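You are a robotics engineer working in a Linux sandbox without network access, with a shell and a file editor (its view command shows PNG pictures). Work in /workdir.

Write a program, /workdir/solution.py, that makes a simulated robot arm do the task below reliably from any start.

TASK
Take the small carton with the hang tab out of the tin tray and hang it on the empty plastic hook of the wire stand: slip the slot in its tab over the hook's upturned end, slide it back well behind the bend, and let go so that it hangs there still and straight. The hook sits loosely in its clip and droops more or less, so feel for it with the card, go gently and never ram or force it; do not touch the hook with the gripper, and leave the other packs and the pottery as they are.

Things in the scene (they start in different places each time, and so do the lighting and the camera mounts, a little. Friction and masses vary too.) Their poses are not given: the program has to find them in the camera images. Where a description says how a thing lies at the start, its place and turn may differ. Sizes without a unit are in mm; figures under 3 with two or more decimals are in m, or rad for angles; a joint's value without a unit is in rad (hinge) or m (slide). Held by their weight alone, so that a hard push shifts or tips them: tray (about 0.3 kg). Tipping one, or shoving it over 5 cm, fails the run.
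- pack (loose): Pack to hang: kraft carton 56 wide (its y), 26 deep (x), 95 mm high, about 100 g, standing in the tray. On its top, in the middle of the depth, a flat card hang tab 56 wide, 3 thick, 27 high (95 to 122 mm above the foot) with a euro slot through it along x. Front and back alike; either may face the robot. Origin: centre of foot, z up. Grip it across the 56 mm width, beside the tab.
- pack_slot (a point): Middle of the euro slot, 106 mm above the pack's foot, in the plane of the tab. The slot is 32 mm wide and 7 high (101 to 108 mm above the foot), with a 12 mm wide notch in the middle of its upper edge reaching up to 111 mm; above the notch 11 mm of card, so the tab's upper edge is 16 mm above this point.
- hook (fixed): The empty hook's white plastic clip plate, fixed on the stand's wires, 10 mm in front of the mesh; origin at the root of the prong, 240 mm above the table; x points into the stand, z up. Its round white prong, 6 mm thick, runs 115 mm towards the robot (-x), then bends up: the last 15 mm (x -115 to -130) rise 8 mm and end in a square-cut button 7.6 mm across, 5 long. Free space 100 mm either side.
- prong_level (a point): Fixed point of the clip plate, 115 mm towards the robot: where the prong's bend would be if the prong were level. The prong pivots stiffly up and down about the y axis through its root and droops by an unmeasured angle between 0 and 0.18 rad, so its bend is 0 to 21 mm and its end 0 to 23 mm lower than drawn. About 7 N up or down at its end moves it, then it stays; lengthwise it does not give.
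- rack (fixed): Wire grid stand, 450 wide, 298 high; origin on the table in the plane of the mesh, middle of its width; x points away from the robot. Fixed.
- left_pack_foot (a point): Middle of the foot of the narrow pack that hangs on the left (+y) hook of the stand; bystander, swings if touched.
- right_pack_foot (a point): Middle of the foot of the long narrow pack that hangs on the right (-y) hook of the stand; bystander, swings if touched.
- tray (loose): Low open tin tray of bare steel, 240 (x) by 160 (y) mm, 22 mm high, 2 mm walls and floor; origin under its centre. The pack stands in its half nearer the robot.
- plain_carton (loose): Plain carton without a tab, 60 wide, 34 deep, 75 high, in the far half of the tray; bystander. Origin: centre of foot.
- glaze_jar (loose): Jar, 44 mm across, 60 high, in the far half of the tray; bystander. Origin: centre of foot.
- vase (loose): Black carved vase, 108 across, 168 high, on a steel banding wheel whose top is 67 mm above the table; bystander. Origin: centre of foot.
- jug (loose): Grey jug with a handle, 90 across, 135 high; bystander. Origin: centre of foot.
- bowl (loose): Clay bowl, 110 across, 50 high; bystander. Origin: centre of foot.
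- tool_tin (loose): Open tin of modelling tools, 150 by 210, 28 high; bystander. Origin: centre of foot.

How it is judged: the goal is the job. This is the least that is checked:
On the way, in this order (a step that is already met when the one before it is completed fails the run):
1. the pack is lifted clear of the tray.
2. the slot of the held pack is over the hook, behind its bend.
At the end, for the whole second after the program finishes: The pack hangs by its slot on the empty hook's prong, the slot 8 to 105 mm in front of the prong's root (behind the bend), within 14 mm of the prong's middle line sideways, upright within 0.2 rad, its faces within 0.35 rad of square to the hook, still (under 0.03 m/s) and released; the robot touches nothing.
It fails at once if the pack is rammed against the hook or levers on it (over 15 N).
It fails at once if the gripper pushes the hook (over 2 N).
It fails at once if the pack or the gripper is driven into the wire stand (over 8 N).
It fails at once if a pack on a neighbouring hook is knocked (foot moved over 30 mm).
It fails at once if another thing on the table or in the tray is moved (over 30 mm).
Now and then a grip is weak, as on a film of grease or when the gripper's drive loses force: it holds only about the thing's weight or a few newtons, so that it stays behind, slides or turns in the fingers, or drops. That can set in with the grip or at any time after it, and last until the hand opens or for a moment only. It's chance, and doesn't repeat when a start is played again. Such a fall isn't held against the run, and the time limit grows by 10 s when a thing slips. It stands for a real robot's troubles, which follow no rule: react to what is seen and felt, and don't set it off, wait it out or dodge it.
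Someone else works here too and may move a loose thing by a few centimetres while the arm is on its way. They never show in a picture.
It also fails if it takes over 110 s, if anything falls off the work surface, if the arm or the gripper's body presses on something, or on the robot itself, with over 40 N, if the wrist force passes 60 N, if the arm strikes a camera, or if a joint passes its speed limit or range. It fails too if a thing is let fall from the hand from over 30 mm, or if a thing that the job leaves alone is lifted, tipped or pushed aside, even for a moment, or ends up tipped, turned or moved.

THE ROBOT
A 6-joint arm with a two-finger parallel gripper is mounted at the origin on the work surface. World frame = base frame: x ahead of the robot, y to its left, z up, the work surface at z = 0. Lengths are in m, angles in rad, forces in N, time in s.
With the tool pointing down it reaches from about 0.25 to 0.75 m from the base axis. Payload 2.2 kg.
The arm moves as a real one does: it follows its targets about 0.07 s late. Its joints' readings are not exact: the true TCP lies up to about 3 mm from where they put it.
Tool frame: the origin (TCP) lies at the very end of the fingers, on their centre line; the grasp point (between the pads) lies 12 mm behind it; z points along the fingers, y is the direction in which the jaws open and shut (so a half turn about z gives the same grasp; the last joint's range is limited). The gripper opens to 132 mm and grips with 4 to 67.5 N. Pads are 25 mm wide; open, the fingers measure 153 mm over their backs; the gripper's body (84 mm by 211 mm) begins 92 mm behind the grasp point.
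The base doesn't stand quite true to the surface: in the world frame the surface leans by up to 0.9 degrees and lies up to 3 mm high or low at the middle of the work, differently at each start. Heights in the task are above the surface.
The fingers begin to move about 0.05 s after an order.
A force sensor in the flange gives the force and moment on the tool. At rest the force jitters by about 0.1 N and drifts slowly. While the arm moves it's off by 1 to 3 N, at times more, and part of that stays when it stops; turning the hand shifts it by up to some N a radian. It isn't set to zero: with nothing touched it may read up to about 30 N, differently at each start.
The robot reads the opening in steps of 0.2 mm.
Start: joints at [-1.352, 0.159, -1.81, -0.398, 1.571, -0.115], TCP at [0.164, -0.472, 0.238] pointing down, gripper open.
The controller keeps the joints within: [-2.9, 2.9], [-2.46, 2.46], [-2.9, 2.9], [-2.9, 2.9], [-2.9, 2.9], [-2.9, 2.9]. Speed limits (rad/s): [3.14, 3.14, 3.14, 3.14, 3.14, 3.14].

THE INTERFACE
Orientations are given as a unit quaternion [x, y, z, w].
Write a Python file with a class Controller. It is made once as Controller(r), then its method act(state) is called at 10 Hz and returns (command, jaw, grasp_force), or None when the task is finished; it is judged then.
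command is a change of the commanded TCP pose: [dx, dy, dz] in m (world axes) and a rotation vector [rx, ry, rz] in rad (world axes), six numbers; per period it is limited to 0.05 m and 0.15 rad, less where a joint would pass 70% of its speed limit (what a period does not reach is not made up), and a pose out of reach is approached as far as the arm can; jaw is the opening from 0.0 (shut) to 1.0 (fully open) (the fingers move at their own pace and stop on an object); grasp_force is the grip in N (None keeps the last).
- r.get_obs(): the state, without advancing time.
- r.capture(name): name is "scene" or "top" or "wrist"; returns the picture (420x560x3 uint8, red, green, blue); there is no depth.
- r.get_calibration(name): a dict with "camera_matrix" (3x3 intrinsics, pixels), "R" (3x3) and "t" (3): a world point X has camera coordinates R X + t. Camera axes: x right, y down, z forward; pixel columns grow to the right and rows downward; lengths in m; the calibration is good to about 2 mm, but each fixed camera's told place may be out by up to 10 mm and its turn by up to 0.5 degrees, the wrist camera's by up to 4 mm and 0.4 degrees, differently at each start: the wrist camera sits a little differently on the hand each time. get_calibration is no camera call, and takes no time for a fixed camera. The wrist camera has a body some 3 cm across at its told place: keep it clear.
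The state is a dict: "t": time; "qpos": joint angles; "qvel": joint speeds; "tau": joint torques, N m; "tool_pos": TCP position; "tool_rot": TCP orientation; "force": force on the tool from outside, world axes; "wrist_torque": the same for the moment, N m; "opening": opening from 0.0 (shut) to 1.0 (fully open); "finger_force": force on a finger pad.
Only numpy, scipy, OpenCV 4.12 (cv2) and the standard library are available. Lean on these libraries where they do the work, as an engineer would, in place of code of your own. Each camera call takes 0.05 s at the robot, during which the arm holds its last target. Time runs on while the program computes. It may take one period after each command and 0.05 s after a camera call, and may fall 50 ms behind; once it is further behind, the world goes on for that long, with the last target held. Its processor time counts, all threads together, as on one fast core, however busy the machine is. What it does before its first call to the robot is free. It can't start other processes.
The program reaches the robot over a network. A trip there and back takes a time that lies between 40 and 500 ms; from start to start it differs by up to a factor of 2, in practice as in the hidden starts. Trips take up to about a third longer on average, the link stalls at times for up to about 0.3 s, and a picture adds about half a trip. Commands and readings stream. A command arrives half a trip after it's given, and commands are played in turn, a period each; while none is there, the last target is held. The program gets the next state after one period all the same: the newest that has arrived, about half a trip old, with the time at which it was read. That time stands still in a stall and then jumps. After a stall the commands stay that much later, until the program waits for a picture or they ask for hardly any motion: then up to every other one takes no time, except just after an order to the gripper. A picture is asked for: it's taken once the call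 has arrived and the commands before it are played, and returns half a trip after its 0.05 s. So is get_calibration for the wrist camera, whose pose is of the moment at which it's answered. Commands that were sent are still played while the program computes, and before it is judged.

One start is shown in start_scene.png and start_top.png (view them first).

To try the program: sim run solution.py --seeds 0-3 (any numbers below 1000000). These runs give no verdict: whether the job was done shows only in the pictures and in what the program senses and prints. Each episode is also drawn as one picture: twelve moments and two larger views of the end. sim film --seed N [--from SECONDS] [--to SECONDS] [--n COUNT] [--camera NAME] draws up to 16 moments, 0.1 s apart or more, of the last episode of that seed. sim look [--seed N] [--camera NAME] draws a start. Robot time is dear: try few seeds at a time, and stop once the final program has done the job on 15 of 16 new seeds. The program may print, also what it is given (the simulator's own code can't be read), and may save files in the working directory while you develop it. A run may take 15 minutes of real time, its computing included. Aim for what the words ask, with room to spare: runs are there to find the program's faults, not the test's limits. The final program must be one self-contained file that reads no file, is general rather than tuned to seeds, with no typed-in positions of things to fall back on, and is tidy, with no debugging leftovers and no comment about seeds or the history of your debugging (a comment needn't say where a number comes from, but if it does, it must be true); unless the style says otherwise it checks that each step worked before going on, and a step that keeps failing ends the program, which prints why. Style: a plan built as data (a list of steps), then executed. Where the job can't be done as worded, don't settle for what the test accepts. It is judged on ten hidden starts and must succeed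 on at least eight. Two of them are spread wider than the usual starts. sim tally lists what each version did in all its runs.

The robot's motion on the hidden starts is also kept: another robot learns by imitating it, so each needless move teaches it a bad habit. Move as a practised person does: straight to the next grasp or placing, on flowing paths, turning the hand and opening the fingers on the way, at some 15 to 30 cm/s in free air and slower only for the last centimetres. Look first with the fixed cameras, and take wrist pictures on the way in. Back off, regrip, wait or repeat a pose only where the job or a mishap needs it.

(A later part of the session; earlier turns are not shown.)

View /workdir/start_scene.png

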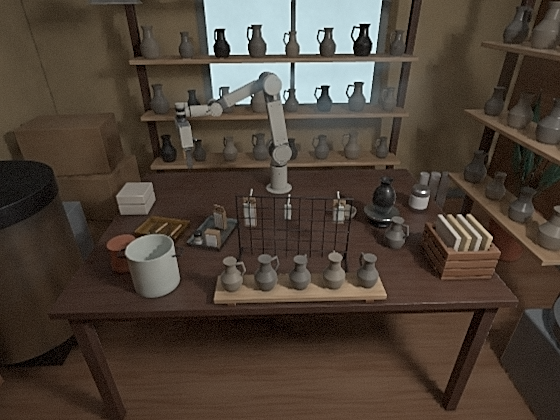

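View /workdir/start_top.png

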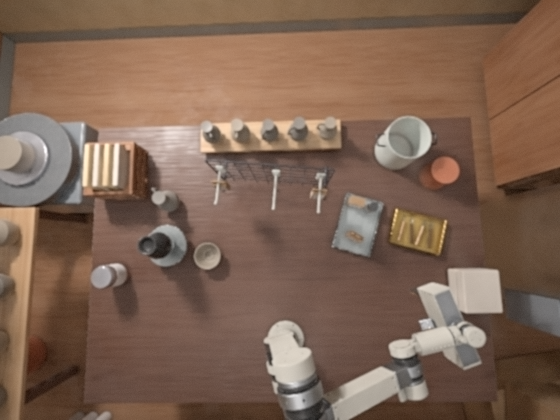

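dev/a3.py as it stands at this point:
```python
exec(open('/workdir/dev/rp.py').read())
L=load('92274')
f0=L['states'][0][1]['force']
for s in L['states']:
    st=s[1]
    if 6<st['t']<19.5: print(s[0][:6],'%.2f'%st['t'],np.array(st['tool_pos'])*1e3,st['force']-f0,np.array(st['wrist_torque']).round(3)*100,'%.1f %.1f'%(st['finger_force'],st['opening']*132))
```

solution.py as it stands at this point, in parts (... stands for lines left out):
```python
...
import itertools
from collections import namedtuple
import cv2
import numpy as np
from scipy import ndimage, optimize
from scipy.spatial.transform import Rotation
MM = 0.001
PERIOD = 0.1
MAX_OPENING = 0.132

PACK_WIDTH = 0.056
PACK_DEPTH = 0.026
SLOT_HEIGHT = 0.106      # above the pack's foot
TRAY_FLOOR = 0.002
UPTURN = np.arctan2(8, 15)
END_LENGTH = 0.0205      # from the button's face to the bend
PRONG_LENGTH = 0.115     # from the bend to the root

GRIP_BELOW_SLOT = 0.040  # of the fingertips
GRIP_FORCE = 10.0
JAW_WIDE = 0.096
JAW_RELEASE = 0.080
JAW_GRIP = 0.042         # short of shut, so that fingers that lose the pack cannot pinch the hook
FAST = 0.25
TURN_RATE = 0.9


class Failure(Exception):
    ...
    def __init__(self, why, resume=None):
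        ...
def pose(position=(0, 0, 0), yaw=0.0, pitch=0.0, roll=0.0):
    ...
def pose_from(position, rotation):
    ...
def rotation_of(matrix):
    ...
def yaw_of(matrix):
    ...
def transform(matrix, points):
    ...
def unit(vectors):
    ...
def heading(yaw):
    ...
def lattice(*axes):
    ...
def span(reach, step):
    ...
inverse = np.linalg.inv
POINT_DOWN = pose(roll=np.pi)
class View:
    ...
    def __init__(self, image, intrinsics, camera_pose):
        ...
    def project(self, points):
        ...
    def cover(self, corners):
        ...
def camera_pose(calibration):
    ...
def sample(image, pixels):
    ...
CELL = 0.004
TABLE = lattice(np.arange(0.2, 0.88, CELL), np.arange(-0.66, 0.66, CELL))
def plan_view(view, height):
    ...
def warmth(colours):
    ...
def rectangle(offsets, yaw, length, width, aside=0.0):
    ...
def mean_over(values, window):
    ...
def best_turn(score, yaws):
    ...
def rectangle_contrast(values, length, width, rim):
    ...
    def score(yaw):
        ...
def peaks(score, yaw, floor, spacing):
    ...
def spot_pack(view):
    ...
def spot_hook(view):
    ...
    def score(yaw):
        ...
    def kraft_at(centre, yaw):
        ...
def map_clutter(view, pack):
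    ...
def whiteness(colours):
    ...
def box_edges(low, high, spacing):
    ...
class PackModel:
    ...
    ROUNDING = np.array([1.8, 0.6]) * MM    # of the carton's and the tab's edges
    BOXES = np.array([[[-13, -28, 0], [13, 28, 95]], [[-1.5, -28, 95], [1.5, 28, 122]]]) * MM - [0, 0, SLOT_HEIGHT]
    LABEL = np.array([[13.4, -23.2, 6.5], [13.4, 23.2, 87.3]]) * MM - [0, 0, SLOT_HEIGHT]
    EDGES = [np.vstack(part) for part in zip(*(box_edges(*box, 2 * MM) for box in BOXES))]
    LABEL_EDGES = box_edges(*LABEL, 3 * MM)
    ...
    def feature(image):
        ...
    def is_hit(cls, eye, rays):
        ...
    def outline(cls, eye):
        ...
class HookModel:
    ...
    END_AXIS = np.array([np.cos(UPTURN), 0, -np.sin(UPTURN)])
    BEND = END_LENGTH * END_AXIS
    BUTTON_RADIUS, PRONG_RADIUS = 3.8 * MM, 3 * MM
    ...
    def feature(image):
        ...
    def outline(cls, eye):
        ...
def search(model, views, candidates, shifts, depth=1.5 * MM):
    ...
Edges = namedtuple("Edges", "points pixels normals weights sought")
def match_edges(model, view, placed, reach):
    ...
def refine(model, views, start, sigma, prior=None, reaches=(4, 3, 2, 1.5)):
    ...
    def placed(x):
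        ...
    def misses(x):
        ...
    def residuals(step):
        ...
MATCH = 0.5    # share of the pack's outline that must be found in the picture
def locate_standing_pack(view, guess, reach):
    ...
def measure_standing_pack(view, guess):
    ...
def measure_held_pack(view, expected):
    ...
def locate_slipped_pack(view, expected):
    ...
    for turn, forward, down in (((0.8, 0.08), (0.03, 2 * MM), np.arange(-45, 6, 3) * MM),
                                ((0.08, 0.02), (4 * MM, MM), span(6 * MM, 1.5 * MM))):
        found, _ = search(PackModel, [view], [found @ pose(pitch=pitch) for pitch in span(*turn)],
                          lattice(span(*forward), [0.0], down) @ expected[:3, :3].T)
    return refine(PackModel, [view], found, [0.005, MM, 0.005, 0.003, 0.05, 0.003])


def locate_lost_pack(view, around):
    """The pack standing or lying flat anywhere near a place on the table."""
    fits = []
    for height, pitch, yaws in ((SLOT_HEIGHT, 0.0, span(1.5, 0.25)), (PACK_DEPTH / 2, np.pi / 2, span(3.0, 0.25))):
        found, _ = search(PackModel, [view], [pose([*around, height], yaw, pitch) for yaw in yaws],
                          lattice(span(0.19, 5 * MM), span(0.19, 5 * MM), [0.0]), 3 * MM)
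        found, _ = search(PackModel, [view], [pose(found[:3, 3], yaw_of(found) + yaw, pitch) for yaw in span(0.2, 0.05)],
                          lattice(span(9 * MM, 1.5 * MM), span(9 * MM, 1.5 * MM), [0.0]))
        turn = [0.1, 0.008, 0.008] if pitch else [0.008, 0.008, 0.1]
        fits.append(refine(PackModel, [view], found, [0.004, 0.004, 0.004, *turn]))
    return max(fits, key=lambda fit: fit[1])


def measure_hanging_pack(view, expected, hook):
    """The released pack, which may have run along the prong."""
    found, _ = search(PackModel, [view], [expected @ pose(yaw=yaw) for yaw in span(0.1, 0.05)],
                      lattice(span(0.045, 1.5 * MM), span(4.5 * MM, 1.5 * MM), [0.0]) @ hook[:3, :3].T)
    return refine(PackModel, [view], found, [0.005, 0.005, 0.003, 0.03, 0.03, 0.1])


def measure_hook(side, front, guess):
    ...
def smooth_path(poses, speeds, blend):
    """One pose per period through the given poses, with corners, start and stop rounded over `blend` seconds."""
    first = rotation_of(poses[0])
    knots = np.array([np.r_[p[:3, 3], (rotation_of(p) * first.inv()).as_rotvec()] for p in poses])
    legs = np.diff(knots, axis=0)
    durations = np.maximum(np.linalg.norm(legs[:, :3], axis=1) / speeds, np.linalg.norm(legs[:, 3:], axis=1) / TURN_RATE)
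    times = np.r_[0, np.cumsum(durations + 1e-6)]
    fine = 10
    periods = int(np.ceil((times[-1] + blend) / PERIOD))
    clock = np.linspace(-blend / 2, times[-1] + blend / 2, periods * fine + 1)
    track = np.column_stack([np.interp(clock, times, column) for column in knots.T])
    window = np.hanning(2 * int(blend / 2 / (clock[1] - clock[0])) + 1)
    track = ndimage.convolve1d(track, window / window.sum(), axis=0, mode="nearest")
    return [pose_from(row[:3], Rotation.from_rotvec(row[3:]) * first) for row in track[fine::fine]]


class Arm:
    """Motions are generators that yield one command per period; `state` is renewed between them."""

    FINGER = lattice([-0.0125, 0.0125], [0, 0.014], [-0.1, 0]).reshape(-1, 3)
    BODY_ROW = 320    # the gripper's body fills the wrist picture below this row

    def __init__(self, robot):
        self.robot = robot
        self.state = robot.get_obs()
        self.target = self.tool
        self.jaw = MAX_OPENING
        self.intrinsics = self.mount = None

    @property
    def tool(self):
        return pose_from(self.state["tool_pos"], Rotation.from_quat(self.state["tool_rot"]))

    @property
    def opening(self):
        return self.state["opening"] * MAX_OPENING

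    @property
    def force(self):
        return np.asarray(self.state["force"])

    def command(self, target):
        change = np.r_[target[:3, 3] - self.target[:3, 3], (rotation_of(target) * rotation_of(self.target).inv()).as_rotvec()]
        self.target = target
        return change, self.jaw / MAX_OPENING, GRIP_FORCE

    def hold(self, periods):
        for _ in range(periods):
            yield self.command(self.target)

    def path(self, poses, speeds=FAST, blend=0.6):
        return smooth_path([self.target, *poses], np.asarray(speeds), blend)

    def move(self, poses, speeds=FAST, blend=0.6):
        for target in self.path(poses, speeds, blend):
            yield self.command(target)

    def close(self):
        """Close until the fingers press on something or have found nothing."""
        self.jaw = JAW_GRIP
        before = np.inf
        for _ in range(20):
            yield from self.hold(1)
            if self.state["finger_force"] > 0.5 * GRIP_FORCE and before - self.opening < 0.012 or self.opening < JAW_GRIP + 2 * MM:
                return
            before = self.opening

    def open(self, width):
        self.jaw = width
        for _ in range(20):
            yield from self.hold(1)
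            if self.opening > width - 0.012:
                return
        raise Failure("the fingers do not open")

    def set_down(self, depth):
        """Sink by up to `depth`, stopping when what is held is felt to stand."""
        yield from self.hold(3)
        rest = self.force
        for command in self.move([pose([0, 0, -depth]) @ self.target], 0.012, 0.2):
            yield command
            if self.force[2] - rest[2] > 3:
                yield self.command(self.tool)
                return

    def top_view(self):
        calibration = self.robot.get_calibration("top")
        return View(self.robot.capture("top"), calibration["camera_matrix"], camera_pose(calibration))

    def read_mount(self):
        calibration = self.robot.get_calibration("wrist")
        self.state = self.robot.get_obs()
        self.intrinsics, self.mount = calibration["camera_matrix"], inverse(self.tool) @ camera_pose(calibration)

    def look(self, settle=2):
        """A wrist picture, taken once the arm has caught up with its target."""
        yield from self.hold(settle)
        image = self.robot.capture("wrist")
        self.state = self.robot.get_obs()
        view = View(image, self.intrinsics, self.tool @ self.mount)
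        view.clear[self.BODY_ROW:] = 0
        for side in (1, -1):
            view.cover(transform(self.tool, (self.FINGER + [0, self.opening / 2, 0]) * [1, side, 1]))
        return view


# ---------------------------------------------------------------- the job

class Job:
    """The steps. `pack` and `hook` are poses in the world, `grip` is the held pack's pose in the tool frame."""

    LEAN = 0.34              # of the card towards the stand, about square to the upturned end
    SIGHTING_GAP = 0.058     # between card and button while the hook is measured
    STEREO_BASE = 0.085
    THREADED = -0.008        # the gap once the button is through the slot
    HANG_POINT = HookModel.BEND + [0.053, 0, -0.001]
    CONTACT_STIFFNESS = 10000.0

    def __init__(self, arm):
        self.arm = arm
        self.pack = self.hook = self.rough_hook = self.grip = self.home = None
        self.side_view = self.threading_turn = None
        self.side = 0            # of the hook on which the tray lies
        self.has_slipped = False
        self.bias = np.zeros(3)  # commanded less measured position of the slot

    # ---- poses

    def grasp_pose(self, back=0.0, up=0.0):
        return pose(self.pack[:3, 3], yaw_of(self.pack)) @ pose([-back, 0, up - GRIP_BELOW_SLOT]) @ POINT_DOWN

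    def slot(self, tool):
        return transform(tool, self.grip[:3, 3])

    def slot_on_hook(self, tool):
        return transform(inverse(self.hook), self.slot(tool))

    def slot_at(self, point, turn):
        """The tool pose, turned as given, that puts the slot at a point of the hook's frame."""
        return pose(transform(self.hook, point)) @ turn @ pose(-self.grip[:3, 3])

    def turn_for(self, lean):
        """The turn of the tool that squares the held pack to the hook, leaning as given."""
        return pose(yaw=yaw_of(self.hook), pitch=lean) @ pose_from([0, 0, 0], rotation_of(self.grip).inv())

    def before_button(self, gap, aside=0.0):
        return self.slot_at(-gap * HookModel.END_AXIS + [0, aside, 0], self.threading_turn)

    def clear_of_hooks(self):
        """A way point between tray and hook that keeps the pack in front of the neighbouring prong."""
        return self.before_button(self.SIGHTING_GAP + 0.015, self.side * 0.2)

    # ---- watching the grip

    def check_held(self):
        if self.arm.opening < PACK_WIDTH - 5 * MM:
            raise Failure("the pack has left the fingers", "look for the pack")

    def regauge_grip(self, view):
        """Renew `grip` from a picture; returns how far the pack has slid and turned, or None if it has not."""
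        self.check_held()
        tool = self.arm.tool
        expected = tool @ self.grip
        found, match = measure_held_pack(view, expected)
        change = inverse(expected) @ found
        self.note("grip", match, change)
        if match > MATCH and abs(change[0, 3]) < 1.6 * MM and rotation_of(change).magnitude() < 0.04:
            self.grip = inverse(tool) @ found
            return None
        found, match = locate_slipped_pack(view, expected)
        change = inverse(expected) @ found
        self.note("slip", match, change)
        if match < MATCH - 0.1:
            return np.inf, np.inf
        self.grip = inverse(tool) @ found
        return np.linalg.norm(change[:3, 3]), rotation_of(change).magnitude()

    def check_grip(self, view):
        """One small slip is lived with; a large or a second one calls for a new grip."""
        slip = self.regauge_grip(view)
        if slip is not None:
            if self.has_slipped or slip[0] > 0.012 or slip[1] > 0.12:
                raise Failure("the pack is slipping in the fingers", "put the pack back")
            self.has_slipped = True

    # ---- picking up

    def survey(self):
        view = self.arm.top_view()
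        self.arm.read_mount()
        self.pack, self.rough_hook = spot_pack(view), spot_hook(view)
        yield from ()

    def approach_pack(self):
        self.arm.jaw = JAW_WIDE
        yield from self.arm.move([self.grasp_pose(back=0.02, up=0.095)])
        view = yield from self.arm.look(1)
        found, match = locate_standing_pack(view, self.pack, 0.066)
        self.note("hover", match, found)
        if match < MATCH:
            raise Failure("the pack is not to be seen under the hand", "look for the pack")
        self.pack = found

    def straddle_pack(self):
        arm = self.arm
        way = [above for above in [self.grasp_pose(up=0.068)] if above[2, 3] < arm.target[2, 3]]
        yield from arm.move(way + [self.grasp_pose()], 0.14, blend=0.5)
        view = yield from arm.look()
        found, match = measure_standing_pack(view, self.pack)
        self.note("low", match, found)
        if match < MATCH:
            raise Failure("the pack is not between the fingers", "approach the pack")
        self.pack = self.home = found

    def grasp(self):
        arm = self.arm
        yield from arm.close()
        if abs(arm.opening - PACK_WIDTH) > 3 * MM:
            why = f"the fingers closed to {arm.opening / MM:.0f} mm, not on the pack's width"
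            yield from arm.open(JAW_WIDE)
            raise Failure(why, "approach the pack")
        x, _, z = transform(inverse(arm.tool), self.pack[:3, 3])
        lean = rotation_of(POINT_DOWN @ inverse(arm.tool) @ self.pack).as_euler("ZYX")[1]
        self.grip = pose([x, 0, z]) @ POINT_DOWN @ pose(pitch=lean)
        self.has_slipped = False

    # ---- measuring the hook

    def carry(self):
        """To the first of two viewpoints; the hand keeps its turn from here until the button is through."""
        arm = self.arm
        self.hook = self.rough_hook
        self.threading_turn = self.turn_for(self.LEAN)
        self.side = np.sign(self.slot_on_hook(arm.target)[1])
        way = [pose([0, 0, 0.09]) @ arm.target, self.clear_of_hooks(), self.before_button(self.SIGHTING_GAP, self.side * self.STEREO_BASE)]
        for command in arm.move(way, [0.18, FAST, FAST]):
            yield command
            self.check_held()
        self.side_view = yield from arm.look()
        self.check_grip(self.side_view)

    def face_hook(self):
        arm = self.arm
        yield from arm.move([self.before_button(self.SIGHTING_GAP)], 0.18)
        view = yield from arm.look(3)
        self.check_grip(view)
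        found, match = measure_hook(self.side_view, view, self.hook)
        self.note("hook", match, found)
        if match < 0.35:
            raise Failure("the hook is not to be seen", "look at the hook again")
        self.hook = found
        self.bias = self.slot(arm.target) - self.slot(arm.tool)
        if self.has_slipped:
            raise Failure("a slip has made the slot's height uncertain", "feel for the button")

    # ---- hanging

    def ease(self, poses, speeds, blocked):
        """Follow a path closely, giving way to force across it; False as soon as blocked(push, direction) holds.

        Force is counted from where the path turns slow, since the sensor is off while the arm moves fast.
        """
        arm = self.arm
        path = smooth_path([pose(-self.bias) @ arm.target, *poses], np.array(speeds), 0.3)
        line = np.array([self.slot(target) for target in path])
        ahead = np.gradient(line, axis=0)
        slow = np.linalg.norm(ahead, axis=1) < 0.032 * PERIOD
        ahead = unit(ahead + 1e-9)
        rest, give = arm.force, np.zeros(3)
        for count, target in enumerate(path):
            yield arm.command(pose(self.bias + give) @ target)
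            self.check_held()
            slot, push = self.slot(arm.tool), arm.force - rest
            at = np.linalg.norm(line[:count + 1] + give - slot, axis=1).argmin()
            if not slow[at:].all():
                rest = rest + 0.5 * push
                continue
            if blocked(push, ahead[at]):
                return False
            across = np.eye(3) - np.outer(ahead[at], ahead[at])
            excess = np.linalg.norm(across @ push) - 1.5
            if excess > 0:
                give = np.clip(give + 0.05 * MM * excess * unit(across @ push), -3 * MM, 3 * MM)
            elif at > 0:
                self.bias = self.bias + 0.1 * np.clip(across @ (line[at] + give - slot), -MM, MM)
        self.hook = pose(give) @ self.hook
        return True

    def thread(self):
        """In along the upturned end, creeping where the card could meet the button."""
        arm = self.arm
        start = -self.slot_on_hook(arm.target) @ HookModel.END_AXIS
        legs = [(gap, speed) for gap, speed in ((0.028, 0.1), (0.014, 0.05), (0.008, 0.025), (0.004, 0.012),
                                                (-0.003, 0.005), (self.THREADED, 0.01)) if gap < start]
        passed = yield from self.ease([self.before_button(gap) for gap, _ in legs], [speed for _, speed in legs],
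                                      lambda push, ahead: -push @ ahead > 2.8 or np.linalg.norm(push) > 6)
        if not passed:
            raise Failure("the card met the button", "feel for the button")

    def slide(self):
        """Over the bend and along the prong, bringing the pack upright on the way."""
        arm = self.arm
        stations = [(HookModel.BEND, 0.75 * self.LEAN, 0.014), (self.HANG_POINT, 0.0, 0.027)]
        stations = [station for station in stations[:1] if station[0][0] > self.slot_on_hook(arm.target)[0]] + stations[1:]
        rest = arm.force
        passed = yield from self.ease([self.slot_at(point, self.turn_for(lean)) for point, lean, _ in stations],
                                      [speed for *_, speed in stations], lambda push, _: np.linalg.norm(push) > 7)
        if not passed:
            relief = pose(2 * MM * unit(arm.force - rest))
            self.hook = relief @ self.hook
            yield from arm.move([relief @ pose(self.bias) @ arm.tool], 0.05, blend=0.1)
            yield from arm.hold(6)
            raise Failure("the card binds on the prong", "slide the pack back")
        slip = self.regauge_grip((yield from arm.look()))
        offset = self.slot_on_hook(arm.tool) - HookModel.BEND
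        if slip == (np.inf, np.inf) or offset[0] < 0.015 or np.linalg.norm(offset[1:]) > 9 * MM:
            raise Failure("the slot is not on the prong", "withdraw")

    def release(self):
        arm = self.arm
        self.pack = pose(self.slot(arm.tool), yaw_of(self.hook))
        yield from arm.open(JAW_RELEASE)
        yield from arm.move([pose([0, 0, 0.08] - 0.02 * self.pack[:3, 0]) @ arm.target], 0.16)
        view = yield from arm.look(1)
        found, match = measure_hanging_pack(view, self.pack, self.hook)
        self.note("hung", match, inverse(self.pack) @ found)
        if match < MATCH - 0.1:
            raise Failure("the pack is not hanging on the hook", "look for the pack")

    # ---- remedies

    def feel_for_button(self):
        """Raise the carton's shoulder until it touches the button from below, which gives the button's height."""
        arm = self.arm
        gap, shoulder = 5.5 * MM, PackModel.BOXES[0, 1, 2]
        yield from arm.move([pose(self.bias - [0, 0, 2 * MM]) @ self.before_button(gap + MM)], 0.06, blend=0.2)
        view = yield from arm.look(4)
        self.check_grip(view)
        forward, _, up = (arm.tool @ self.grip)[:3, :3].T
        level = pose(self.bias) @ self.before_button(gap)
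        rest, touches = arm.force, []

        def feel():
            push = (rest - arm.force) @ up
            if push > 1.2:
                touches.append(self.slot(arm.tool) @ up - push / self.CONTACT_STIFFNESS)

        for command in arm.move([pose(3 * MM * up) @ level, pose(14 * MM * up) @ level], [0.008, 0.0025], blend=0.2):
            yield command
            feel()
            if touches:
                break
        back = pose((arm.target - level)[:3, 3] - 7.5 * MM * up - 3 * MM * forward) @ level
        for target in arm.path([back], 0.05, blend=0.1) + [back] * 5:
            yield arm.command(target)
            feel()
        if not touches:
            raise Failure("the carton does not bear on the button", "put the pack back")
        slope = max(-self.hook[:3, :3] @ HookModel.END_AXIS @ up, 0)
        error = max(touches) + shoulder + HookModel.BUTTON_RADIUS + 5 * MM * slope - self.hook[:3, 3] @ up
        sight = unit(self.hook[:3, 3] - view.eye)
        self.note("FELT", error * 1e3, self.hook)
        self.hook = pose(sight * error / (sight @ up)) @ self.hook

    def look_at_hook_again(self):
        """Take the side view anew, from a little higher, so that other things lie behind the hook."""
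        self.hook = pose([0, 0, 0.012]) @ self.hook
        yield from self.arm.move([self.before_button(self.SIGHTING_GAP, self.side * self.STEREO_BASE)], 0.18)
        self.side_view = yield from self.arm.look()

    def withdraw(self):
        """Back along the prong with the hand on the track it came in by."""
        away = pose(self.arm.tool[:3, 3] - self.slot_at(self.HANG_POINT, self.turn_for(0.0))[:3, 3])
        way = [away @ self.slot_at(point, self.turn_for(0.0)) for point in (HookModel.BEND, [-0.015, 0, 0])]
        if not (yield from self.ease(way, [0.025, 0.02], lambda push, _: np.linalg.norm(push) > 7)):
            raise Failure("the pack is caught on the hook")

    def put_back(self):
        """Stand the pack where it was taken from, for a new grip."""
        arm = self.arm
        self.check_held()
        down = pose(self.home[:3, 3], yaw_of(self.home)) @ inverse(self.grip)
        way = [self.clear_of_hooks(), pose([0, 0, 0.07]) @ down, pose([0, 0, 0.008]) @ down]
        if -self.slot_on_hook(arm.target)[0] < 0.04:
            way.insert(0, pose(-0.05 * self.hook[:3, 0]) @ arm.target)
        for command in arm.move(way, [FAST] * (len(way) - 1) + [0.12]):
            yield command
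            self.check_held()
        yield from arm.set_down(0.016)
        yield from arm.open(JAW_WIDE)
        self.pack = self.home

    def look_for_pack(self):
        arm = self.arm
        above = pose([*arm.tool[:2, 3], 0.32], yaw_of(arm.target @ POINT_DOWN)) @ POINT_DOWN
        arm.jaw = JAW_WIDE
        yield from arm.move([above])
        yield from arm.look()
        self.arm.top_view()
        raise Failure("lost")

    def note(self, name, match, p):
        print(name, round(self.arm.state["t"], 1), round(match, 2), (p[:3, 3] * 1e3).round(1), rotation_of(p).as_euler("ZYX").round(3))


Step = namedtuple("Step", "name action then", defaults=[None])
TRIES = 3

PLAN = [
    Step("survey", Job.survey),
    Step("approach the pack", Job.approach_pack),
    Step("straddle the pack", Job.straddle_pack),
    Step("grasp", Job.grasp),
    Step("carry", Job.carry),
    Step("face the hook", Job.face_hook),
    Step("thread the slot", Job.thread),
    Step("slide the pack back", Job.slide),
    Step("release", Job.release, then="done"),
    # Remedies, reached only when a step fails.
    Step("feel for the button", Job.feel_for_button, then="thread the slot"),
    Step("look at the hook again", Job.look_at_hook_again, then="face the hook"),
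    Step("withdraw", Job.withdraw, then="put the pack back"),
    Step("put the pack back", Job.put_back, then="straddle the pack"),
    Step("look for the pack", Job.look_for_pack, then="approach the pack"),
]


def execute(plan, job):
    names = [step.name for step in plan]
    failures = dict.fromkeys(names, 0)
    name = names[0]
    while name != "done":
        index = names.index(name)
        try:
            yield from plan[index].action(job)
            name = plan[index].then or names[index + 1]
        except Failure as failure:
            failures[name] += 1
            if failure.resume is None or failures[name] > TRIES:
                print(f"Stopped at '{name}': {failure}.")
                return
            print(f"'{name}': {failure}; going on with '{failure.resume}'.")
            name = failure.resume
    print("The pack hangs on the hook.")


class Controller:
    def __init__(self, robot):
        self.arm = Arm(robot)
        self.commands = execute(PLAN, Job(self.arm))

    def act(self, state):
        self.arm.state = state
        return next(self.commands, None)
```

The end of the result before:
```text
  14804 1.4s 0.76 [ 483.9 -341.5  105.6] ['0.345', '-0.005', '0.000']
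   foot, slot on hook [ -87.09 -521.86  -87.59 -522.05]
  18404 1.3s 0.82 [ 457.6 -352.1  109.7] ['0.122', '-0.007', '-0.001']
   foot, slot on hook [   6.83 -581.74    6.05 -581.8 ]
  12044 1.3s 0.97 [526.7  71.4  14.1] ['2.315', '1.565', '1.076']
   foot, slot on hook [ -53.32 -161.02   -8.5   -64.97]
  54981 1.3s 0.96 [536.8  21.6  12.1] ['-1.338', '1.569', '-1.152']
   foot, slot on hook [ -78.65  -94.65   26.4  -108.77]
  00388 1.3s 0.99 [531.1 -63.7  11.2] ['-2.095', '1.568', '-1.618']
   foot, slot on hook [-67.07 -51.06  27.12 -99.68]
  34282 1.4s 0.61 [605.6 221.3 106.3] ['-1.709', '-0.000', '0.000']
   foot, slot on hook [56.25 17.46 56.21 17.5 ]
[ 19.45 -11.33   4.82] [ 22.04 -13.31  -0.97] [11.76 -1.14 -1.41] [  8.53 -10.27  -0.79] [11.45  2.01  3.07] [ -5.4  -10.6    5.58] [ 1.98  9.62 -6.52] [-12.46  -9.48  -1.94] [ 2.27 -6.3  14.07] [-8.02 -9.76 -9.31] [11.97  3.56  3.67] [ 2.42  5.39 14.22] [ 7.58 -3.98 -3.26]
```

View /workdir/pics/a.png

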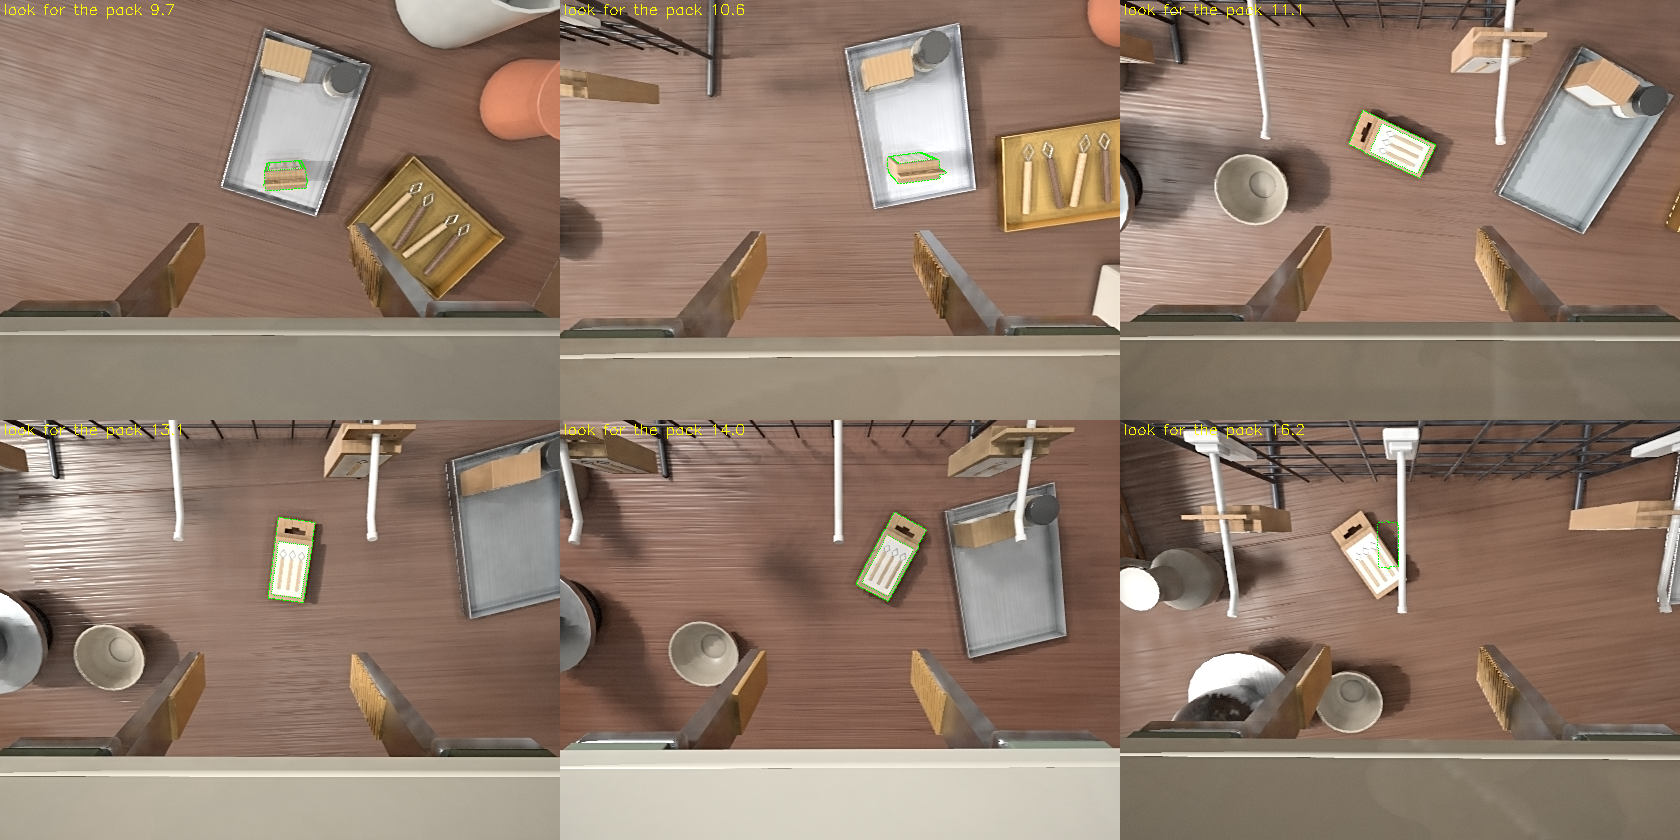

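```bash
cd /workdir && cat > dev/a6.py <<'E'
exec(open('/workdir/dev/rp.py').read())
for k in ['14804','18404','12044','54981','00388','34282']:
    L=load(k);V=views(L);view=V[-1];around=view.tool[:2,3]
    for height, pitch, yaws in ((SLOT_HEIGHT, 0.0, span(1.5, 0.25)), (PACK_DEPTH / 2, np.pi / 2, span(1.5, 0.25)),(PACK_DEPTH / 2, np.pi / 2, np.pi+span(1.5, 0.25))):
        found, s0 = search(PackModel, [view], [pose([*around, height], yaw, pitch) for yaw in yaws],
                          lattice(span(0.19, 5 * MM), span(0.19, 5 * MM), [0.0]), 3 * MM)
        found, s1 = search(PackModel, [view], [pose(found[:3, 3], yaw_of(found) + yaw, pitch) for yaw in span(0.2, 0.05)],
                          lattice(span(15 * MM, 1.5 * MM), span(15 * MM, 1.5 * MM), [0.0]))
        turn = [0.1, 0.008, 0.008] if pitch else [0.008, 0.008, 0.1]
        p,m=refine(PackModel, [view], found, [0.004, 0.004, 0.004, *turn])
        print(k,pitch>0,'%.2f %.2f %.2f'%(s0,s1,m),p[:3,3]*1e3,round(yaw_of(p),2))
E
python3 dev/a6.py
```

```text
14804 False 0.45 0.35 0.76 [ 483.95 -341.48  105.61] 0.34
14804 True 0.25 0.23 0.36 [ 546.3  -526.42   13.34] -0.47
14804 True 0.37 0.25 0.35 [ 454.11 -503.14   13.61] 2.56
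18404 False 0.30 0.35 0.82 [ 457.58 -352.13  109.69] 0.12
18404 True 0.20 0.11 0.27 [ 457.65 -393.06    4.95] -1.53
18404 True 0.21 0.11 0.21 [ 445.27 -378.33   11.97] -3.04
12044 False 0.42 0.32 0.65 [526.53  65.34 104.44] 1.24
12044 True 0.28 0.29 0.97 [526.71  71.39  14.09] 1.24
12044 True 0.25 0.26 0.81 [496.87 -14.9   15.37] -1.91
54981 False 0.37 0.38 0.52 [512.86  17.46 104.84] -1.26
54981 True 0.21 0.20 0.96 [536.77  21.56  12.08] -0.19
54981 True 0.19 0.15 0.33 [ 557.33 -129.26   13.35] 3.09
00388 False 0.27 0.17 0.30 [506.97 -61.54 104.81] 1.58
00388 True 0.30 0.25 0.99 [531.12 -63.68  11.19] -0.48
00388 True 0.20 0.21 0.86 [426.75  -9.87  11.14] 2.67
34282 False 0.45 0.43 0.61 [605.57 221.33 106.29] -1.71
34282 True 0.17 0.17 0.63 [653.42 283.54  14.69] 0.44
34282 True 0.19 0.14 0.54 [565.09 242.86  13.41] -2.71
```

```bash
cd /workdir && python3 - <<'E'
s=open('solution.py').read()
def rep(a,b):
    global s
    assert s.count(a)==1,(s.count(a),a)
    s=s.replace(a,b)
def between(a,b,new):
    global s
    i=s.index(a);j=s.index(b,i);s=s[:i]+new+s[j:]
between('def locate_lost_pack','def measure_hanging_pack','''def locate_lost_pack(view, around):
    """The pack near a place on the table. Standing, it shows a small outline, which has to match better."""
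    fits = []
    for height, pitch, facing, turn, handicap in ((SLOT_HEIGHT, 0.0, 0.0, [0.008, 0.008, 0.1], 0.15),
                                                  (PACK_DEPTH / 2, LYING, 0.0, [0.1, 0.008, 0.008], 0.0),
                                                  (PACK_DEPTH / 2, LYING, np.pi, [0.1, 0.008, 0.008], 0.0)):
        found = pose([*around, height], facing)
        for shift, yaws, depth in ((span(0.19, 5 * MM), span(1.5, 0.25), 3 * MM), (span(0.015, 1.5 * MM), span(0.2, 0.05), 1.5 * MM)):
            found, _ = search(PackModel, [view], [pose(found[:3, 3], yaw_of(found) + yaw, pitch) for yaw in yaws],
                              lattice(shift, shift, [0.0]), depth)
        found, match = refine(PackModel, [view], found, [0.004, 0.004, 0.004, *turn])
        fits.append((found, match - handicap))
    return max(fits, key=lambda fit: fit[1])


''')
rep('''TRAY_FLOOR = 0.002
''','''LYING = np.pi / 2        # the pitch of a pack that has fallen over
TRAY_FLOOR = 0.002
''')
between('    first = rotation_of(poses[0])','    legs = np.diff','''    knots = np.array([np.r_[p[:3, 3], rotation_of(p @ POINT_DOWN).as_euler("ZYX")] for p in poses])
''')
rep('pose_from(row[:3], Rotation.from_rotvec(row[3:]) * first) for row','pose(row[:3], *row[3:]) @ POINT_DOWN for row')
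rep('''    BODY_ROW = 320 ''','''    HAND = np.vstack([lattice(*(np.linspace(*limits, 7) for limits in box)).reshape(-1, 3) * MM for box in (
        [(-13, 13), (-60, 60), (-104, 0)],         # fingers
        [(-42, 42), (-106, 106), (-200, -104)],    # body
        [(65, 95), (-15, 15), (-215, -185)],       # camera
        [(-50, 50), (-50, 50), (-330, -200)])])    # wrist
    BODY_ROW = 320 ''')
rep('''        self.jaw = MAX_OPENING
        self.intrinsics''','''        self.change = np.zeros(6)
        self.jaw, self.squeeze = MAX_OPENING, GRIP_FORCE
        self.intrinsics''')
rep('''        change = np.r_[target[:3, 3] - self.target''','''        self.change = np.r_[target[:3, 3] - self.target''')
rep('return change, self.jaw / MAX_OPENING, GRIP_FORCE','return self.change, self.jaw / MAX_OPENING, self.squeeze')
rep('''    def path(self''','''    def brake(self):
        """Run out of a motion that was broken off."""
        for _ in range(2):
            yield self.command(pose(self.change[:3] / 2) @ self.target)

    def path(self''')
rep('def close(self):','def close(self, squeeze=GRIP_FORCE):')
rep('        self.jaw = JAW_GRIP\n','        self.jaw, self.squeeze = JAW_GRIP, squeeze\n')
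rep('> 0.5 * GRIP_FORCE and','> 0.5 * squeeze and')
rep('''        self.side_view = self.threading_turn = None''','''        self.clutter = self.side_view = self.threading_turn = None''')
rep('''        self.pack, self.rough_hook = spot_pack(view), spot_hook(view)
''','''        self.pack = self.home = spot_pack(view)
        self.hook = self.rough_hook = spot_hook(view)
        self.clutter = map_clutter(view, self.pack)
''')
rep('''    # ---- watching the grip
''','''    def is_clear(self, tool):
        """Whether the hand keeps off the stand, the things on the table and the robot's own base."""
        points = transform(tool, Arm.HAND)
        x, y, _ = transform(inverse(pose(self.hook[:3, 3], yaw_of(self.hook))), points).T
        z = points[:, 2]
        at_stand = (x > np.where(z > 0.18, -0.03, -0.01)) & (abs(y) < 0.35) & (z > 0.05) & (z < 0.29)
        on_things = z < sample(self.clutter, (points[None, :, 1::-1] - TABLE[0, 0, ::-1]) / CELL)[0]
        return not (at_stand | on_things | (np.linalg.norm(points[:, :2], axis=1) < 0.22)).any()

    # ---- watching the grip
''')
between('    def grasp(self):','        x, _, z = transform','''    def close_on_pack(self, squeeze, resume):
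        yield from self.arm.close(squeeze)
        if abs(self.arm.opening - PACK_WIDTH) > 3 * MM:
            why = f"the fingers closed to {self.arm.opening / MM:.0f} mm, not on the pack's width"
            yield from self.arm.open(JAW_WIDE)
            raise Failure(why, resume)

    def grasp(self):
        arm = self.arm
        yield from self.close_on_pack(GRIP_FORCE, "approach the pack")
''')
between('    def look_for_pack','    def note','''    def look_for_pack(self):
        """From above the place where it was last held or seen."""
        arm = self.arm
        place = arm.tool[:2, 3]
        arm.jaw = JAW_WIDE
        yield from arm.brake()
        way = [pose([0, 0, 0.32 - arm.target[2, 3]]) @ arm.target, pose([*place, 0.32], yaw_of(self.hook)) @ POINT_DOWN]
        yield from arm.move(way)
        self.pack, match = locate_lost_pack((yield from arm.look()), place)
        self.note("lost", match, self.pack)
        if match < MATCH:
            raise Failure("the pack is not to be seen standing or lying flat")
        if self.pack[2, 2] < 0.5:
            self.pack = pose(self.pack[:3, 3] * [1, 1, 0] + [0, 0, PACK_DEPTH / 2], yaw_of(self.pack), LYING)
            raise Failure("the pack has fallen over", "stand the pack up")
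        if np.linalg.norm((self.pack - self.home)[:2, 3]) > 0.07 and not self.is_clear(self.grasp_pose()):
            raise Failure("the pack stands where the hand has no room")

    def move_fallen_pack(self, grips, pitch):
        """Put the lying pack on open table at the given pitch, by the first of the grips for which the hand has room.

        A grip is the hand's tilt towards the tab and the fingertips' distance from the foot. False if none has room.
        """
        arm = self.arm
        side = np.sign(transform(inverse(self.hook), self.home[:3, 3])[1]) if self.side == 0 else self.side
        flip = pose(yaw=np.pi * (abs(yaw_of(self.pack)) > np.pi / 2))
        for (tilt, from_foot), back, aside in itertools.product(grips, (0.17, 0.2), (0.1, 0.05, 0.15)):
            place = transform(self.hook, [-back, side * aside, 0])[:2]
            down = pose([*place, PACK_DEPTH / 2 if pitch else from_foot], np.arctan2(place[1], place[0]) - side * 1.4, pitch)
            turn = pose(pitch=tilt - LYING) @ flip @ POINT_DOWN
            to_slot = pose([0, 0, SLOT_HEIGHT - from_foot])
            grasp, put = self.pack @ inverse(to_slot) @ turn, down @ turn
            lead = grasp @ pose([0, 0, -0.09])
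            way_in = [pose([0, 0, 0.31 - lead[2, 3]]) @ lead, lead, pose([0, 0, 0.008]) @ grasp]
            way_out = [lead, pose([*place, 0.16], yaw_of(grasp @ POINT_DOWN)) @ POINT_DOWN,
                       pose([0, 0, 0.07]) @ put, pose([0, 0, 0.01]) @ put]
            if all(map(self.is_clear, arm.path(way_in + [grasp] + way_out + [put], blend=0.3))):
                break
        else:
            return False
        self.note(f"plan {tilt} {from_foot} {back} {aside}", 0, put)
        yield from arm.move(way_in, [FAST, FAST, 0.1], blend=0.3)
        yield from arm.set_down(0.008)
        yield from self.close_on_pack(FIRM_GRIP, "look for the pack")
        for command in arm.move(way_out, [0.15, FAST, FAST, 0.12], blend=0.3):
            yield command
            self.check_held()
        yield from arm.set_down(0.022)
        yield from arm.open(JAW_WIDE)
        yield from arm.move([pose([0, 0, 0.09]) @ arm.target])
        self.pack = down @ to_slot
        return True

    def stand_pack_up(self):
        if not (yield from self.move_fallen_pack([(0.52, 0.06)], 0.0)):
            raise Failure("the hand has no room beyond the tab", "pull the pack clear")

    def pull_pack_clear(self):
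        if not (yield from self.move_fallen_pack(itertools.product((0.0, -0.3, -0.6), (0.045, 0.02)), LYING)):
            raise Failure("the pack lies where the hand has no room")

''')
rep('''GRIP_FORCE = 10.0
''','''GRIP_FORCE = 10.0        # light, so that the pack gives way before it can force the hook
FIRM_GRIP = 25.0
''')
rep('''    Step("look for the pack", Job.look_for_pack, then="approach the pack"),
''','''    Step("look for the pack", Job.look_for_pack, then="approach the pack"),
    Step("stand the pack up", Job.stand_pack_up, then="approach the pack"),
    Step("pull the pack clear", Job.pull_pack_clear, then="look for the pack"),
''')
rep("        side = np.sign(transform(inverse(self.hook), self.home[:3, 3])[1]) if self.side == 0 else self.side\n","")
rep("[-back, side * aside, 0]","[-back, self.side * aside, 0]")
rep("- side * 1.4","- self.side * 1.4")
rep("        self.side = np.sign(self.slot_on_hook(arm.target)[1])\n","")
rep("        self.clutter = map_clutter(view, self.pack)\n","        self.clutter = map_clutter(view, self.pack)\n        self.side = np.sign(transform(inverse(self.hook), self.pack[:3, 3])[1])\n")
open('solution.py','w').write(s)
E
cat > dev/a7.py <<'E'
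exec(open('/workdir/dev/rp.py').read())
class FR:
    def __init__(s,st): s.st=st
    def get_obs(s): return s.st
def sim(k,p=None,verbose=True):
    L=load(k);V=views(L);v=V[-1];c=L['cal_top'];tv=View(L['pics'][0][2],c['camera_matrix'],camera_pose(c))
    arm=Arm(FR(dict(v.st)));j=Job(arm);j.home=spot_pack(tv);j.hook=L['states'][-1][3];j.clutter=map_clutter(tv,j.home);j.side=-1
    if p is None: p,m=locate_lost_pack(v,v.tool[:2,3])
    j.pack=pose([*p[:2,3],.013],yaw_of(p),LYING);q=np.array(v.st['qpos']);Q=[]
    def run(g):
        nonlocal q
        for c in g:
            arm.state=dict(arm.state,tool_pos=arm.target[:3,3],tool_rot=rotation_of(arm.target).as_quat(),opening=max(arm.jaw,.056)/.132,finger_force=30)
            q=ik(arm.target,q);Q.append(q)
    try: run(j.stand_pack_up());r='direct'
    except Failure:
        try:
            run(j.pull_pack_clear())
            run(arm.move([pose([0,0,.32-arm.target[2,3]])@arm.target,pose([*arm.target[:2,3],.32],yaw_of(j.hook))@POINT_DOWN]))
            run(j.stand_pack_up());r='two'
        except Failure as f: r=str(f)
    if r in('direct','two'):
        run(arm.move([j.grasp_pose(.02,.095)]))
        Q=np.array(Q);print(k,r,len(Q),'min',Q.min(0),'max',Q.max(0),'speed',abs(np.diff(Q,axis=0)).max(0)*10)
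    else: print(k,r)
for k in ['12044','54981','00388','34282']: sim(k)
for yaw in (0,1,2,3,-1,-2): sim('12044',pose([.42,0,0],yaw)@pose([.05,0,0]))
E
python3 dev/a7.py
```

```text
12044 the pack lies where the hand has no room
54981 the pack lies where the hand has no room
00388 the pack lies where the hand has no room
34282 the pack lies where the hand has no room
plan 0.0 0.045 0.17 0.1 11.1 0 [370.4  19.7  13. ] [1.45 0.   3.14]
12044 the hand has no room beyond the tab
plan 0.0 0.02 0.17 0.1 11.1 0 [370.4  19.7  13. ] [1.45 0.   3.14]
12044 the hand has no room beyond the tab
plan 0.52 0.06 0.17 0.1 11.1 0 [370.4  19.7  60. ] [-1.69  1.05 -3.14]
12044 direct 161 min [-0.68 -0.21 -2.53 -1.9   1.06 -1.61] max [ 0.29  0.81 -1.67  0.15  2.39  1.41] speed [0.7  0.96 0.64 1.31 0.93 1.23]
12044 the pack lies where the hand has no room
plan -0.3 0.045 0.17 0.1 11.1 0 [370.4  19.7  13. ] [ 1.45 -0.3   3.14]
12044 the hand has no room beyond the tab
12044 the pack lies where the hand has no room
```

```bash
cd /workdir && cat > dev/a8.py <<'E'
src=open('/workdir/dev/a7.py').read().split("for k in ['12044'")[0];exec(src)
def dbg(self,tool):
    points = transform(tool, Arm.HAND)
    x, y, _ = transform(inverse(pose(self.hook[:3, 3], yaw_of(self.hook))), points).T
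    z = points[:, 2]
    a = (x > np.where(z > 0.18, -0.03, -0.01)) & (abs(y) < 0.35) & (z > 0.05) & (z < 0.29)
    b = z < sample(self.clutter, (points[None, :, 1::-1] - TABLE[0, 0, ::-1]) / CELL)[0]
    c=np.linalg.norm(points[:, :2], axis=1) < 0.22
    for n,m in zip(('stand','things','base'),(a,b,c)):
        if m.any():
            i=np.flatnonzero(m)[0];t='   %s part %d at %s x%.0f tip %s %s'%(n,i//343,(points[i]*1e3).round(),x[m].max()*1e3,(tool[:3,3]*1e3).round(),rotation_of(tool@POINT_DOWN).as_euler('ZYX').round(1))
            if t not in seen: seen.add(t);print(t)
            return False
    return True
Job.is_clear=dbg
for k in ['54981','00388']: seen=set();sim(k)
for yaw in (0,-1): seen=set();sim('12044',pose([.42,0,0],yaw)@pose([.05,0,0]))
E
python3 dev/a8.py
```

```text
   stand part 0 at [536.  83. 281.] x53 tip [536.  22. 275.] [-0.2  0.5 -0. ]
   stand part 0 at [557.  79. 290.] x43 tip [535.  22. 296.] [-0.2  0.5 -0. ]
   stand part 0 at [536.  83. 282.] x53 tip [536.  22. 276.] [-0.2  0.5 -0. ]
   stand part 0 at [536.  83. 280.] x53 tip [536.  22. 274.] [-0.2  0.5 -0. ]
   stand part 0 at [536.  83. 282.] x53 tip [536.  22. 275.] [-0.2  0.5 -0. ]
   stand part 0 at [488.  92. 286.] x-13 tip [477.  33. 286.] [-0.2 -0.  -0. ]
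   stand part 0 at [488.  92. 285.] x-13 tip [477.  33. 285.] [-0.2 -0.  -0. ]
   stand part 1 at [499. 136. 281.] x-3 tip [452.  37. 161.] [-0.2  0.  -0. ]
   stand part 1 at [499. 136. 282.] x-3 tip [452.  37. 162.] [-0.2  0.  -0. ]
   stand part 1 at [499. 136. 289.] x-3 tip [452.  37. 185.] [-0.2  0.  -0. ]
   stand part 1 at [489. 138. 182.] x-13 tip [460.  36.  70.] [-0.2 -0.3 -0. ]
   stand part 1 at [489. 138. 183.] x-13 tip [460.  36.  71.] [-0.2 -0.3 -0. ]
   stand part 1 at [490. 138. 180.] x-12 tip [461.  36.  68.] [-0.2 -0.3 -0. ]
   stand part 1 at [490. 138. 180.] x-12 tip [461.  36.  69.] [-0.2 -0.3 -0. ]
   stand part 2 at [482.  47. 250.] x-29 tip [444.  39.  46.] [-0.2 -0.3 -0. ]
   stand part 2 at [482.  47. 251.] x-30 tip [444.  39.  46.] [-0.2 -0.3 -0. ]
   stand part 2 at [483.  47. 249.] x-29 tip [444.  39.  44.] [-0.2 -0.3 -0. ]
   base part 3 at [208.  48. 562.] x-294 tip [428.  43. 309.] [-0.2 -0.6 -0. ]
   base part 3 at [210.  65. 560.] x-293 tip [428.  43. 308.] [-0.2 -0.6 -0. ]
   base part 3 at [209.  48. 564.] x-293 tip [428.  43. 309.] [-0.2 -0.6 -0. ]
   base part 3 at [208.  48. 561.] x-294 tip [428.  43. 309.] [-0.2 -0.6 -0. ]
   base part 3 at [209.  48. 563.] x-293 tip [428.  43. 309.] [-0.2 -0.6 -0. ]
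   base part 3 at [211.  46. 582.] x-300 tip [411.  47. 312.] [-0.2 -0.5 -0. ]
   base part 3 at [210.  46. 581.] x-293 tip [411.  47. 312.] [-0.2 -0.5 -0. ]
   base part 3 at [213.  45. 583.] x-298 tip [411.  47. 312.] [-0.2 -0.5 -0. ]
   base part 3 at [211.  46. 581.] x-292 tip [411.  47. 312.] [-0.2 -0.5 -0. ]
   base part 3 at [212.  45. 582.] x-299 tip [411.  47. 312.] [-0.2 -0.5 -0. ]
54981 the pack lies where the hand has no room
   stand part 0 at [547.  -5. 280.] x71 tip [530. -63. 273.] [-0.5  0.5 -0. ]
   stand part 0 at [567. -14. 288.] x63 tip [530. -63. 294.] [-0.5  0.5 -0. ]
   stand part 0 at [564. -13. 289.] x63 tip [530. -63. 293.] [-0.5  0.5 -0. ]
   stand part 0 at [564. -13. 290.] x63 tip [530. -63. 294.] [-0.5  0.5 -0. ]
   stand part 0 at [493.  24. 282.] x12 tip [477. -36. 282.] [-0.5 -0.  -0. ]
   stand part 0 at [493.  24. 283.] x12 tip [477. -36. 283.] [-0.5 -0.  -0. ]
   stand part 0 at [493.  24. 281.] x12 tip [477. -36. 281.] [-0.5 -0.  -0. ]
   stand part 0 at [475.  33. 280.] x-10 tip [455. -24. 280.] [-0.5 -0.  -0. ]
   stand part 0 at [475.  33. 282.] x-10 tip [455. -24. 282.] [-0.5 -0.  -0. ]
   stand part 0 at [475.  33. 283.] x-10 tip [455. -24. 283.] [-0.5 -0.  -0. ]
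   stand part 0 at [475.  33. 281.] x-10 tip [455. -24. 281.] [-0.5 -0.  -0. ]
   stand part 0 at [477.  32. 280.] x-12 tip [453. -23. 281.] [-0.5 -0.3 -0. ]
   stand part 0 at [477.  32. 278.] x-12 tip [453. -23. 280.] [-0.5 -0.3 -0. ]
   stand part 0 at [477.  32. 279.] x-12 tip [453. -23. 280.] [-0.5 -0.3 -0. ]
   stand part 0 at [477.  32. 281.] x-12 tip [453. -23. 282.] [-0.5 -0.3 -0. ]
   stand part 0 at [477.  32. 280.] x-12 tip [453. -23. 282.] [-0.5 -0.3 -0. ]
   stand part 1 at [476.  84. 288.] x-28 tip [431. -12. 180.] [-0.5 -0.3 -0. ]
   stand part 1 at [476.  84. 287.] x-28 tip [431. -12. 179.] [-0.5 -0.3 -0. ]
   stand part 1 at [476.  84. 266.] x-16 tip [431. -12. 158.] [-0.5 -0.3 -0. ]
   stand part 1 at [476.  84. 289.] x-28 tip [431. -12. 181.] [-0.5 -0.3 -0. ]
   stand part 1 at [476.  84. 287.] x-28 tip [431. -12. 180.] [-0.5 -0.3 -0. ]
   base part 3 at [211.  43. 556.] x-293 tip [432. -11. 307.] [-0.5 -0.6 -0. ]
   base part 3 at [210.  44. 554.] x-294 tip [432. -11. 306.] [-0.5 -0.6 -0. ]
   base part 3 at [210.  44. 553.] x-294 tip [432. -11. 305.] [-0.5 -0.6 -0. ]
   base part 3 at [210.  57. 573.] x-287 tip [413.   4. 311.] [-0.4 -0.5 -0. ]
   base part 3 at [209.  58. 572.] x-289 tip [413.   4. 311.] [-0.4 -0.5 -0. ]
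   base part 3 at [208.  58. 571.] x-290 tip [413.   3. 311.] [-0.4 -0.5 -0. ]
   base part 3 at [209.  57. 572.] x-288 tip [413.   4. 311.] [-0.4 -0.5 -0. ]
00388 the pack lies where the hand has no room
   stand part 0 at [507.  60. 281.] x-22 tip [469.   0. 223.] [-0.   0.5 -0. ]
   stand part 0 at [507.  60. 280.] x-22 tip [469.   0. 222.] [-0.   0.5 -0. ]
   stand part 0 at [507.  60. 282.] x-22 tip [469.   0. 224.] [-0.   0.5 -0. ]
   stand part 0 at [507.  60. 283.] x-22 tip [469.   0. 225.] [-0.   0.5 -0. ]
plan 0.0 0.045 0.17 0.1 11.1 0 [370.4  19.7  13. ] [1.45 0.   3.14]
   stand part 1 at [495. 170. 278.] x-30 tip [377.  79. 181.] [ 1.5  0.5 -0. ]
   stand part 1 at [495. 170. 277.] x-30 tip [377.  79. 180.] [ 1.5  0.5 -0. ]
12044 the hand has no room beyond the tab
   stand part 0 at [517. -40. 277.] x-30 tip [446. -41. 238.] [-1.   0.5 -0. ]
   stand part 0 at [517. -40. 278.] x-30 tip [446. -41. 240.] [-1.   0.5 -0. ]
   stand part 0 at [517. -40. 279.] x-30 tip [446. -41. 240.] [-1.   0.5 -0. ]
   stand part 0 at [517. -40. 280.] x-30 tip [446. -41. 241.] [-1.   0.5 -0. ]
   stand part 1 at [511.  55. 285.] x-13 tip [414.   9. 181.] [-1.  0. -0.]
   stand part 1 at [511.  55. 289.] x-13 tip [414.   9. 185.] [-1.  0. -0.]
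   stand part 1 at [511.  55. 287.] x-13 tip [414.   9. 183.] [-1.  0. -0.]
   stand part 1 at [511.  55. 284.] x-13 tip [414.   9. 180.] [-1.  0. -0.]
   stand part 1 at [511.  55. 281.] x-13 tip [414.   9. 161.] [-1.  0. -0.]
   stand part 1 at [512.  52. 288.] x-25 tip [401.  30. 184.] [-1.  0. -0.]
   stand part 1 at [512.  52. 285.] x-25 tip [401.  30. 181.] [-1.  0. -0.]
   stand part 1 at [512.  52. 290.] x-25 tip [401.  30. 186.] [-1.  0. -0.]
   stand part 1 at [512.  52. 289.] x-25 tip [401.  30. 185.] [-1.  0. -0.]
plan -0.3 0.045 0.17 0.1 11.1 0 [370.4  19.7  13. ] [ 1.45 -0.3   3.14]
   stand part 1 at [495. 170. 278.] x-30 tip [377.  79. 181.] [ 1.5  0.5 -0. ]
   stand part 1 at [495. 170. 277.] x-30 tip [377.  79. 180.] [ 1.5  0.5 -0. ]
12044 the hand has no room beyond the tab
```

```bash
cd /workdir && sed -i 's/(0.17, 0.2), (0.1/(0.19, 0.21), (0.1/; s/(0.0, -0.3, -0.6)/(0.0, -0.3, -0.55)/; s/axis=1) < 0.22/axis=1) < 0.19/' solution.py && python3 dev/a7.py
```

```text
12044 the pack lies where the hand has no room
54981 the pack lies where the hand has no room
00388 the pack lies where the hand has no room
34282 the pack lies where the hand has no room
plan 0.0 0.045 0.19 0.1 11.1 0 [350.6  17.7  13. ] [1.45 0.   3.14]
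plan 0.52 0.06 0.19 0.1 11.1 0 [350.6  17.7  60. ] [ 1.45 -1.05  3.14]
12044 two 273 min [-0.72 -0.31 -2.65 -1.67  1.09 -2.51] max [ 0.37  0.6  -1.67  0.18  2.37 -0.12] speed [0.92 1.11 0.71 1.31 0.88 0.93]
plan 0.0 0.02 0.19 0.1 11.1 0 [350.6  17.7  13. ] [1.45 0.   3.14]
plan 0.52 0.06 0.19 0.1 11.1 0 [350.6  17.7  60. ] [ 1.45 -1.05  3.14]
12044 two 269 min [-0.72 -0.31 -2.65 -1.67  1.11 -2.51] max [ 0.42  0.6  -1.67  0.2   2.37 -0.21] speed [1.03 1.11 0.71 1.31 0.88 1.04]
plan 0.52 0.06 0.19 0.1 11.1 0 [350.6  17.7  60. ] [-1.69  1.05 -3.14]
12044 direct 161 min [-0.72 -0.21 -2.53 -1.9   1.06 -1.62] max [ 0.29  0.81 -1.67  0.13  2.37  1.41] speed [0.73 1.01 0.64 1.36 0.93 1.23]
12044 the pack lies where the hand has no room
plan -0.3 0.045 0.19 0.1 11.1 0 [350.6  17.7  13. ] [ 1.45 -0.3   3.14]
plan 0.52 0.06 0.19 0.1 11.1 0 [350.6  17.7  60. ] [ 1.45 -1.05  3.14]
12044 two 294 min [-0.72 -0.39 -2.69 -1.83  1.09 -2.51] max [ 0.37  0.71 -1.67  0.18  2.37  1.09] speed [0.92 1.28 0.72 1.97 0.88 1.1 ]
12044 the pack lies where the hand has no room
```

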